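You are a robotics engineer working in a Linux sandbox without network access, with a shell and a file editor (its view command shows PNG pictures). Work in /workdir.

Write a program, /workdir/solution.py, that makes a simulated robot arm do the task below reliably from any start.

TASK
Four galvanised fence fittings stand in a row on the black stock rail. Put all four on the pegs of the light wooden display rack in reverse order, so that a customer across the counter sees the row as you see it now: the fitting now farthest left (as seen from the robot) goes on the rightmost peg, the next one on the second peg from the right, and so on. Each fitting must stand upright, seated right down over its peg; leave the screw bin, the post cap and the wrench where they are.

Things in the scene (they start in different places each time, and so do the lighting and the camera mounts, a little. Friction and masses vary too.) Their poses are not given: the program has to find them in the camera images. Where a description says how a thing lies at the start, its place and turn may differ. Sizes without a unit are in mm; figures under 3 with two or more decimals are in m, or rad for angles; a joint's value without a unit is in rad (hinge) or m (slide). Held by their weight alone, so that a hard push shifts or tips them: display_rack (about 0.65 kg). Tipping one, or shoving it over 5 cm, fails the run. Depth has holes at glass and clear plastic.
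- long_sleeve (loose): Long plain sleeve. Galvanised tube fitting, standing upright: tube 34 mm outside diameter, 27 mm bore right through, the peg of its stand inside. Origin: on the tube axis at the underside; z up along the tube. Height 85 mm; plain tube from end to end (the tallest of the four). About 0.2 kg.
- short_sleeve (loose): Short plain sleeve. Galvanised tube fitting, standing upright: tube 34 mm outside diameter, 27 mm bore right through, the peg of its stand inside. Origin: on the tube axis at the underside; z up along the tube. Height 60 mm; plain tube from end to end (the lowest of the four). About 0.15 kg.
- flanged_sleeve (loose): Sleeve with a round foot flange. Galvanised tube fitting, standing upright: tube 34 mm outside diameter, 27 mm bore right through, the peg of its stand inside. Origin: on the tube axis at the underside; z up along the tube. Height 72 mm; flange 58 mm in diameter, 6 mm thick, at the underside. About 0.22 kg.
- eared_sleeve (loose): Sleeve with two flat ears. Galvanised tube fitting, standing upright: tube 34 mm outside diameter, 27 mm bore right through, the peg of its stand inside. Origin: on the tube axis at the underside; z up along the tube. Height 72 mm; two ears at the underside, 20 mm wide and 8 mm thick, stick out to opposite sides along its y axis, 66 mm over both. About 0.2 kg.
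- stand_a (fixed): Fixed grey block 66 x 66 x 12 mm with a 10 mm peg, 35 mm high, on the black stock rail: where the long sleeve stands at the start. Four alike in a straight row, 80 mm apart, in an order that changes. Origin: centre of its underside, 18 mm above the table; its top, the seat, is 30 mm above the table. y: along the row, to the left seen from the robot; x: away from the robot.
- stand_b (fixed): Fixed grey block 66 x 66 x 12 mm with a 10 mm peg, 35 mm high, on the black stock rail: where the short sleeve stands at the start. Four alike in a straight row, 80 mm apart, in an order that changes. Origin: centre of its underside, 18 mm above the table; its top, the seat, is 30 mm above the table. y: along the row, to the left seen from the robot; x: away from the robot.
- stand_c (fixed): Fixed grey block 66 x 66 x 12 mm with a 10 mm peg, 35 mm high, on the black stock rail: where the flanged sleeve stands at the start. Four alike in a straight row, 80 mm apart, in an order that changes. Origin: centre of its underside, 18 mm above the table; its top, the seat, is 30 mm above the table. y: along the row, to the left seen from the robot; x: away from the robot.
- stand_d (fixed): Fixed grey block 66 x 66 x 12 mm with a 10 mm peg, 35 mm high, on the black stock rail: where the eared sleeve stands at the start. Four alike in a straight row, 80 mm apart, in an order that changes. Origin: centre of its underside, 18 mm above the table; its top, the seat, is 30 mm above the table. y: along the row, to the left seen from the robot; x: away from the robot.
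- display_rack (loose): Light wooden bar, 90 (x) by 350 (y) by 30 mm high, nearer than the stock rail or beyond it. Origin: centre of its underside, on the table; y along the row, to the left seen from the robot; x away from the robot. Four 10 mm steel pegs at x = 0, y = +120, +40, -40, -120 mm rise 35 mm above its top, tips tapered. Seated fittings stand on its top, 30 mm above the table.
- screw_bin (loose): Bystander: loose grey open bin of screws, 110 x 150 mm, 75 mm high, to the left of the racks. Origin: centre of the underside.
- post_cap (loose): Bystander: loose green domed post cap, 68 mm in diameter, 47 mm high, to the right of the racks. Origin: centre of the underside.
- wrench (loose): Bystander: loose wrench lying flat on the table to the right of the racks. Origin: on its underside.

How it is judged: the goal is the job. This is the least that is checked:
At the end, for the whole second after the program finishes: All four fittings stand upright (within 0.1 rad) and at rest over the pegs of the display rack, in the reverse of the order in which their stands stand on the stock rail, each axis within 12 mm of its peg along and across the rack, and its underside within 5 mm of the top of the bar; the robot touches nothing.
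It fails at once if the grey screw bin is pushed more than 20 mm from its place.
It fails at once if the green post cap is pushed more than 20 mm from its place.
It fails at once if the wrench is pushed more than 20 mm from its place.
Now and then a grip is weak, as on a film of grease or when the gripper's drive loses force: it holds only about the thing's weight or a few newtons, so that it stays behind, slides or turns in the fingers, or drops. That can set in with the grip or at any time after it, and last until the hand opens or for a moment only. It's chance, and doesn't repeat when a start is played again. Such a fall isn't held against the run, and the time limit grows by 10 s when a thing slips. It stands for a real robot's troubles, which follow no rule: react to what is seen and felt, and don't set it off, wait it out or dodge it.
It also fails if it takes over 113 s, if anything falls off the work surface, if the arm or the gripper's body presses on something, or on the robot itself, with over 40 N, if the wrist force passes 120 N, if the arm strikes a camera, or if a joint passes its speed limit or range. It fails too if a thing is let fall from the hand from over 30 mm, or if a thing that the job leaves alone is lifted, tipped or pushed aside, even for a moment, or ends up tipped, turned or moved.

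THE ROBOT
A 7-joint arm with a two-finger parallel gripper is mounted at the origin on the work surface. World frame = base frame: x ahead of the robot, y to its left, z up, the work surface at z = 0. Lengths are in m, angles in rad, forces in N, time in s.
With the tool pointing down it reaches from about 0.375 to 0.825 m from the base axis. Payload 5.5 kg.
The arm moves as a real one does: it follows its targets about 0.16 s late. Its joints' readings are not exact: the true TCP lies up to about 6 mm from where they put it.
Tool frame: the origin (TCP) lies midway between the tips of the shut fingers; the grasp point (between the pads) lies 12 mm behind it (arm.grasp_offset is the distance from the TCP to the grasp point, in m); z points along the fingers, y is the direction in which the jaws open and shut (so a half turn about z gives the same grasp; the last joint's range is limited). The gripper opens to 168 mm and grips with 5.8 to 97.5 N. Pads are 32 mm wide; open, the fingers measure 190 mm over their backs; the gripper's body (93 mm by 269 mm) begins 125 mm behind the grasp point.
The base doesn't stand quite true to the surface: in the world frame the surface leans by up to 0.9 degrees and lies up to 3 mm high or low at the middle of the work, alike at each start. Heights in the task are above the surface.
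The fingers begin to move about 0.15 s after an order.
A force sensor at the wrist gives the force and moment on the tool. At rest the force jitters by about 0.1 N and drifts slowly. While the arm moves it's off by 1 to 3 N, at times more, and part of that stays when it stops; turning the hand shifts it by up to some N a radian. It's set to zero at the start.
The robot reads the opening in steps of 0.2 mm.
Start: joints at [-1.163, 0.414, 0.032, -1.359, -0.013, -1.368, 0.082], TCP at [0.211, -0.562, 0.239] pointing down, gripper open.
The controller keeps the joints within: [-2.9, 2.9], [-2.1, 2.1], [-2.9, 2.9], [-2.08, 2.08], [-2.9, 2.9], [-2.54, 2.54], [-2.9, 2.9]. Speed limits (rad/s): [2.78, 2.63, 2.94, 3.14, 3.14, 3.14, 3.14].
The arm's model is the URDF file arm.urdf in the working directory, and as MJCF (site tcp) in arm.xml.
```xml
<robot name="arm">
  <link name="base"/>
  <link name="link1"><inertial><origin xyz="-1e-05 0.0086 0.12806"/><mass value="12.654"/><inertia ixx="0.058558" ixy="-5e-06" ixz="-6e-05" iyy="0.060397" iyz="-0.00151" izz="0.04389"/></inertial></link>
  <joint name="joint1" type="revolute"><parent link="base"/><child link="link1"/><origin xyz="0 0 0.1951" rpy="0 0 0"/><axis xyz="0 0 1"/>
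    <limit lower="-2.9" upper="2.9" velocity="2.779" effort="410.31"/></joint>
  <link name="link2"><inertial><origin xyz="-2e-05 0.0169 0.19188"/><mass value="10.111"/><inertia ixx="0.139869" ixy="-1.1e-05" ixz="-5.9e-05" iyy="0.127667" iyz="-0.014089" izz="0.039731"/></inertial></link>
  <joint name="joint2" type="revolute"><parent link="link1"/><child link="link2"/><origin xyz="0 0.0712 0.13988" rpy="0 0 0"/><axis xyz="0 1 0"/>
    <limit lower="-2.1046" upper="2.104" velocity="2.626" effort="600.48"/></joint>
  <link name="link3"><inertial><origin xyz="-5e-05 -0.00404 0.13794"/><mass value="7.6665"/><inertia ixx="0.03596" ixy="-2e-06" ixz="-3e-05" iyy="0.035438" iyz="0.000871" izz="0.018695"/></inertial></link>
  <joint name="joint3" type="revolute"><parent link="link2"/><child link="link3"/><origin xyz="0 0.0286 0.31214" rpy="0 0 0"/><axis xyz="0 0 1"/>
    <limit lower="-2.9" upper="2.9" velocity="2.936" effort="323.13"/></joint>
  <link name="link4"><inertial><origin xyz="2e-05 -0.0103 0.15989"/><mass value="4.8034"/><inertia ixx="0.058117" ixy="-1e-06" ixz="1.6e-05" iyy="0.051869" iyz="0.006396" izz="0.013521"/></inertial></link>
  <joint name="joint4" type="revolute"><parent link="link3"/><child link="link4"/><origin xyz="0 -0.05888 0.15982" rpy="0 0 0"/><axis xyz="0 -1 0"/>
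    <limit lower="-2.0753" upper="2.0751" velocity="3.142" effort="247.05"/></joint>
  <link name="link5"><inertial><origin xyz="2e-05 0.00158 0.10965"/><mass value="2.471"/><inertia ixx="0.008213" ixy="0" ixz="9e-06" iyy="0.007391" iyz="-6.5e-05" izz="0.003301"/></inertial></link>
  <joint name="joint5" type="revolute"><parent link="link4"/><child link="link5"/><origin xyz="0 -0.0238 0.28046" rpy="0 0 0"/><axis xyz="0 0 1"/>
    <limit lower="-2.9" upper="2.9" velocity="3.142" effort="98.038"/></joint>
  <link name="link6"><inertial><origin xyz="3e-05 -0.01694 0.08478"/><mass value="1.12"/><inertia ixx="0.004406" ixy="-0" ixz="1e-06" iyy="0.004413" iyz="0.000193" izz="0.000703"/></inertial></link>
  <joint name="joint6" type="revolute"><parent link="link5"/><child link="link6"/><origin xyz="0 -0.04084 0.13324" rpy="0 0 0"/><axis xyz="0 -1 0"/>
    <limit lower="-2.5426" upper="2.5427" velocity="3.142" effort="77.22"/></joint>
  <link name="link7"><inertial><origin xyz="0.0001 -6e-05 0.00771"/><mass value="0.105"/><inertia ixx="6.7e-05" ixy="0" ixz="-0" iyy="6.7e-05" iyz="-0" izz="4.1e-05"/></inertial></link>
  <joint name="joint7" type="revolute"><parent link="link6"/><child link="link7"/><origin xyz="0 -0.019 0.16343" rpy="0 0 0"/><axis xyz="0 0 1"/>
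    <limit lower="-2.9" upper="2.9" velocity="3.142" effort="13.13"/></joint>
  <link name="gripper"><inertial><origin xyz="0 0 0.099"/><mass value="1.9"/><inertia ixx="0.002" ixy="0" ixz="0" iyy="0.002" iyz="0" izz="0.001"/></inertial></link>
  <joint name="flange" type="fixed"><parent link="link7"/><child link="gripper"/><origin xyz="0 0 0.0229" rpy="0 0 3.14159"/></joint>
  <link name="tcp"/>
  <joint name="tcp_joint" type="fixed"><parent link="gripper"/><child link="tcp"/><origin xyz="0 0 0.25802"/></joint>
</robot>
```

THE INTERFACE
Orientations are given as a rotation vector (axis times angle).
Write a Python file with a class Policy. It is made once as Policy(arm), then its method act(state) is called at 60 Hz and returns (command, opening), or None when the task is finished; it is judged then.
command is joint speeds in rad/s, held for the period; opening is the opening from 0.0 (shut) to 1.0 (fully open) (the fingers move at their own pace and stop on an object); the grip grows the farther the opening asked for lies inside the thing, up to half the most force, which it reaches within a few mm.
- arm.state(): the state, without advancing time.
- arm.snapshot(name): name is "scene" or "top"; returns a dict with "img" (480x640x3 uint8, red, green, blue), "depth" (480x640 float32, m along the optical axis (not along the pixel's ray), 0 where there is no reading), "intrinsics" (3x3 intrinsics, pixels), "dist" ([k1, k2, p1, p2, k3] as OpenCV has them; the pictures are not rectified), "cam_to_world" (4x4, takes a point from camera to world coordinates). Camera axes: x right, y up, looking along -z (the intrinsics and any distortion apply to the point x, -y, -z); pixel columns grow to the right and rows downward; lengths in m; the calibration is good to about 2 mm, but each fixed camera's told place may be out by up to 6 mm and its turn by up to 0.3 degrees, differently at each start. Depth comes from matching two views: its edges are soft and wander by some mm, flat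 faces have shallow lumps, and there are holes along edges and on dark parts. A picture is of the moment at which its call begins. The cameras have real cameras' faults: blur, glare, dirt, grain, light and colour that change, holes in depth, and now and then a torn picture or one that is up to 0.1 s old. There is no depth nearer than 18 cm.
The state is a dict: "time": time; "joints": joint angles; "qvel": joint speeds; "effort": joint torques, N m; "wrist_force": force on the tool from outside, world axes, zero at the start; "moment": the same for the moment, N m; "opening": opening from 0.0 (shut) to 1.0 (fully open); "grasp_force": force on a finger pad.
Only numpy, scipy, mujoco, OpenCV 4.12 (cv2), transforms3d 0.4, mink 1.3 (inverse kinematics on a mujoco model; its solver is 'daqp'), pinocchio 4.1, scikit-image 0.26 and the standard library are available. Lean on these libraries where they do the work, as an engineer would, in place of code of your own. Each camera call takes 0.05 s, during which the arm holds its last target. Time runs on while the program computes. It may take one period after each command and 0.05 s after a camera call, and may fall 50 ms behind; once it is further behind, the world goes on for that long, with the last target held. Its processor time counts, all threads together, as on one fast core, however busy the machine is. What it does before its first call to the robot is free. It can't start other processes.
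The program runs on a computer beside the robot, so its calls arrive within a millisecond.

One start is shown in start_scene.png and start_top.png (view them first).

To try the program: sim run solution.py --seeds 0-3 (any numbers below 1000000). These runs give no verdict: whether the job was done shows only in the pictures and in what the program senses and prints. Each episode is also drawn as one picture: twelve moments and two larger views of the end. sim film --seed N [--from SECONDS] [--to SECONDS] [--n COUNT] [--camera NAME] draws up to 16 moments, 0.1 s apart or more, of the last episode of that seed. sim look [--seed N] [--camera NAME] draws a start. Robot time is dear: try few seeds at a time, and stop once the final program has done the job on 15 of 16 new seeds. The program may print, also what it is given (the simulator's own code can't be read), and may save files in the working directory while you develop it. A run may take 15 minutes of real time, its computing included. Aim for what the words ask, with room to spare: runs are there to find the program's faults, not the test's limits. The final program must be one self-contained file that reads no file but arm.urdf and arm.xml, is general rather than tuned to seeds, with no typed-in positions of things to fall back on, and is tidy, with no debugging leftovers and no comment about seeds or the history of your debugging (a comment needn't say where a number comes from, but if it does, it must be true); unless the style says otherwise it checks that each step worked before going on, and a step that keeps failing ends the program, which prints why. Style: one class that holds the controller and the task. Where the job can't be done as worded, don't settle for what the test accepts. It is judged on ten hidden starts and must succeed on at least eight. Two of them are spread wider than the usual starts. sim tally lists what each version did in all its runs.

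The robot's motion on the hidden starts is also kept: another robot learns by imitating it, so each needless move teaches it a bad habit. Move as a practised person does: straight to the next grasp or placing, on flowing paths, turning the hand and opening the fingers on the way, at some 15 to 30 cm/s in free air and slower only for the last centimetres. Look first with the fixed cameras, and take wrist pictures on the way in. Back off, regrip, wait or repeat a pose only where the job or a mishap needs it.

View /workdir/start_scene.png

View /workdir/start_top.png

```bash
cd /workdir; ls -la; cat arm.xml; sim --help; nproc; python -V
```

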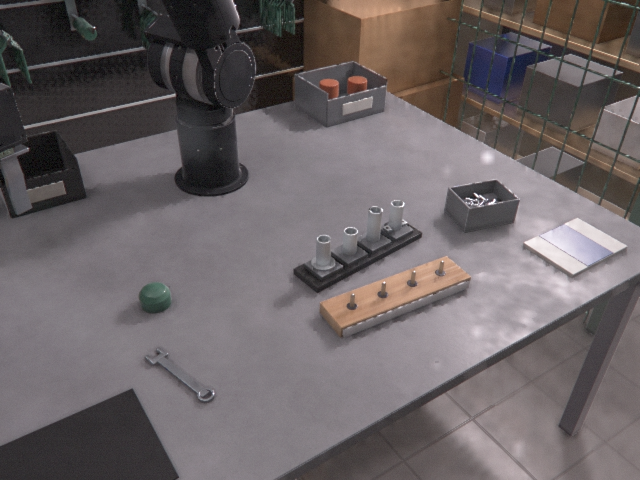

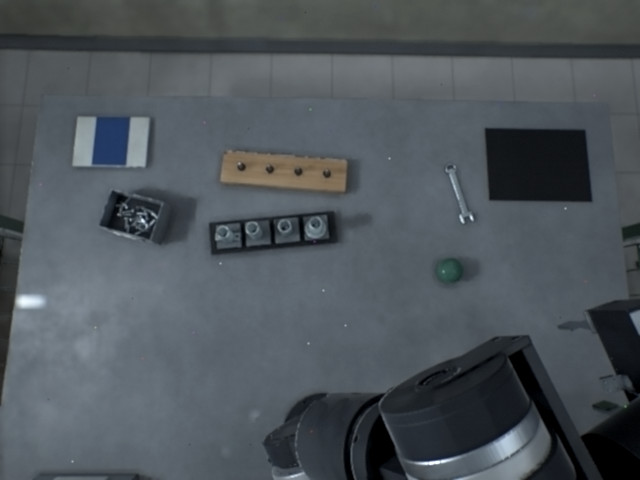

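```text
total 756
drwxr-xr-x  3 agent agent   4096 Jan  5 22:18 .
drwxr-xr-x 23 root  root    4096 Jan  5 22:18 ..
-rw-r--r--  1 agent agent   3487 Jan  1  1970 arm.urdf
-rw-r--r--  1 agent agent   2422 Jan  1  1970 arm.xml
drwxr-xr-x  2 agent agent   4096 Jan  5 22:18 pics
-rw-r--r--  1 agent agent 461235 Jan  1  1970 start_scene.png
-rw-r--r--  1 agent agent 290156 Jan  1  1970 start_top.png
<mujoco model="arm">
  <compiler angle="radian" eulerseq="XYZ"/>
  <worldbody>
    <body name="link1" pos="0 0 0.1951" euler="0 0 0">
      <joint name="joint1" axis="0 0 1" range="-2.9 2.9" armature="19.9"/>
      <inertial pos="-1e-05 0.0086 0.12806" mass="12.654" fullinertia="0.058558 0.060397 0.04389 -5e-06 -6e-05 -0.00151"/>
      <body name="link2" pos="0 0.0712 0.13988" euler="0 0 0">
        <joint name="joint2" axis="0 1 0" range="-2.1046 2.104" armature="34.1"/>
        <inertial pos="-2e-05 0.0169 0.19188" mass="10.111" fullinertia="0.139869 0.127667 0.039731 -1.1e-05 -5.9e-05 -0.014089"/>
        <body name="link3" pos="0 0.0286 0.31214" euler="0 0 0">
          <joint name="joint3" axis="0 0 1" range="-2.9 2.9" armature="11.5"/>
          <inertial pos="-5e-05 -0.00404 0.13794" mass="7.6665" fullinertia="0.03596 0.035438 0.018695 -2e-06 -3e-05 0.000871"/>
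          <body name="link4" pos="0 -0.05888 0.15982" euler="0 0 0">
            <joint name="joint4" axis="0 -1 0" range="-2.0753 2.0751" armature="6.62"/>
            <inertial pos="2e-05 -0.0103 0.15989" mass="4.8034" fullinertia="0.058117 0.051869 0.013521 -1e-06 1.6e-05 0.006396"/>
            <body name="link5" pos="0 -0.0238 0.28046" euler="0 0 0">
              <joint name="joint5" axis="0 0 1" range="-2.9 2.9" armature="0.701"/>
              <inertial pos="2e-05 0.00158 0.10965" mass="2.471" fullinertia="0.008213 0.007391 0.003301 0 9e-06 -6.5e-05"/>
              <body name="link6" pos="0 -0.04084 0.13324" euler="0 0 0">
                <joint name="joint6" axis="0 -1 0" range="-2.5426 2.5427" armature="0.467"/>
                <inertial pos="3e-05 -0.01694 0.08478" mass="1.12" fullinertia="0.004406 0.004413 0.000703 -0 1e-06 0.000193"/>
                <body name="link7" pos="0 -0.019 0.16343" euler="0 0 0">
                  <joint name="joint7" axis="0 0 1" range="-2.9 2.9" armature="0.0969"/>
                  <inertial pos="0.0001 -6e-05 0.00771" mass="0.105" fullinertia="6.7e-05 6.7e-05 4.1e-05 0 -0 -0"/>
                  <body name="gripper" pos="0 0 0.0229" euler="0 0 3.14159">
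                    <inertial pos="0 0 0.099" mass="1.9" diaginertia="0.002 0.002 0.001"/>
                    <site name="tcp" pos="0 0 0.25802"/>
                  </body>
                </body>
              </body>
            </body>
          </body>
        </body>
      </body>
    </body>
  </worldbody>
</mujoco>usage: sim [-h] {run,look,film,tally} ...

positional arguments:
  {run,look,film,tally}

options:
  -h, --help            show this help message and exit
4
Python 3.13.15
```

```bash
cd /workdir; for c in run look film tally; do sim $c --help; done; ls pics; python -c "import matplotlib; print(matplotlib.__version__)"; python -c "import mujoco, mink, cv2; print(mujoco.__version__)"
```

```text
usage: sim run [-h] [--seeds SEEDS] [--film] program

positional arguments:
  program

options:
  -h, --help     show this help message and exit
  --seeds SEEDS
  --film
usage: sim look [-h] [--seed SEED] [--camera CAMERA]

options:
  -h, --help       show this help message and exit
  --seed SEED
  --camera CAMERA
usage: sim film [-h] [--seed SEED] [--from START] [--to STOP] [--n N]
                [--camera CAMERA]

options:
  -h, --help       show this help message and exit
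  --seed SEED
  --from START
  --to STOP
  --n N
  --camera CAMERA
usage: sim tally [-h] [program]

positional arguments:
  program

options:
  -h, --help  show this help message and exit
3.10.0
Traceback (most recent call last):
  File "<string>", line 1, in <module>
    import matplotlib; print(matplotlib.__version__)
    ^^^^^^^^^^^^^^^^^
ModuleNotFoundError: No module named 'matplotlib'
```

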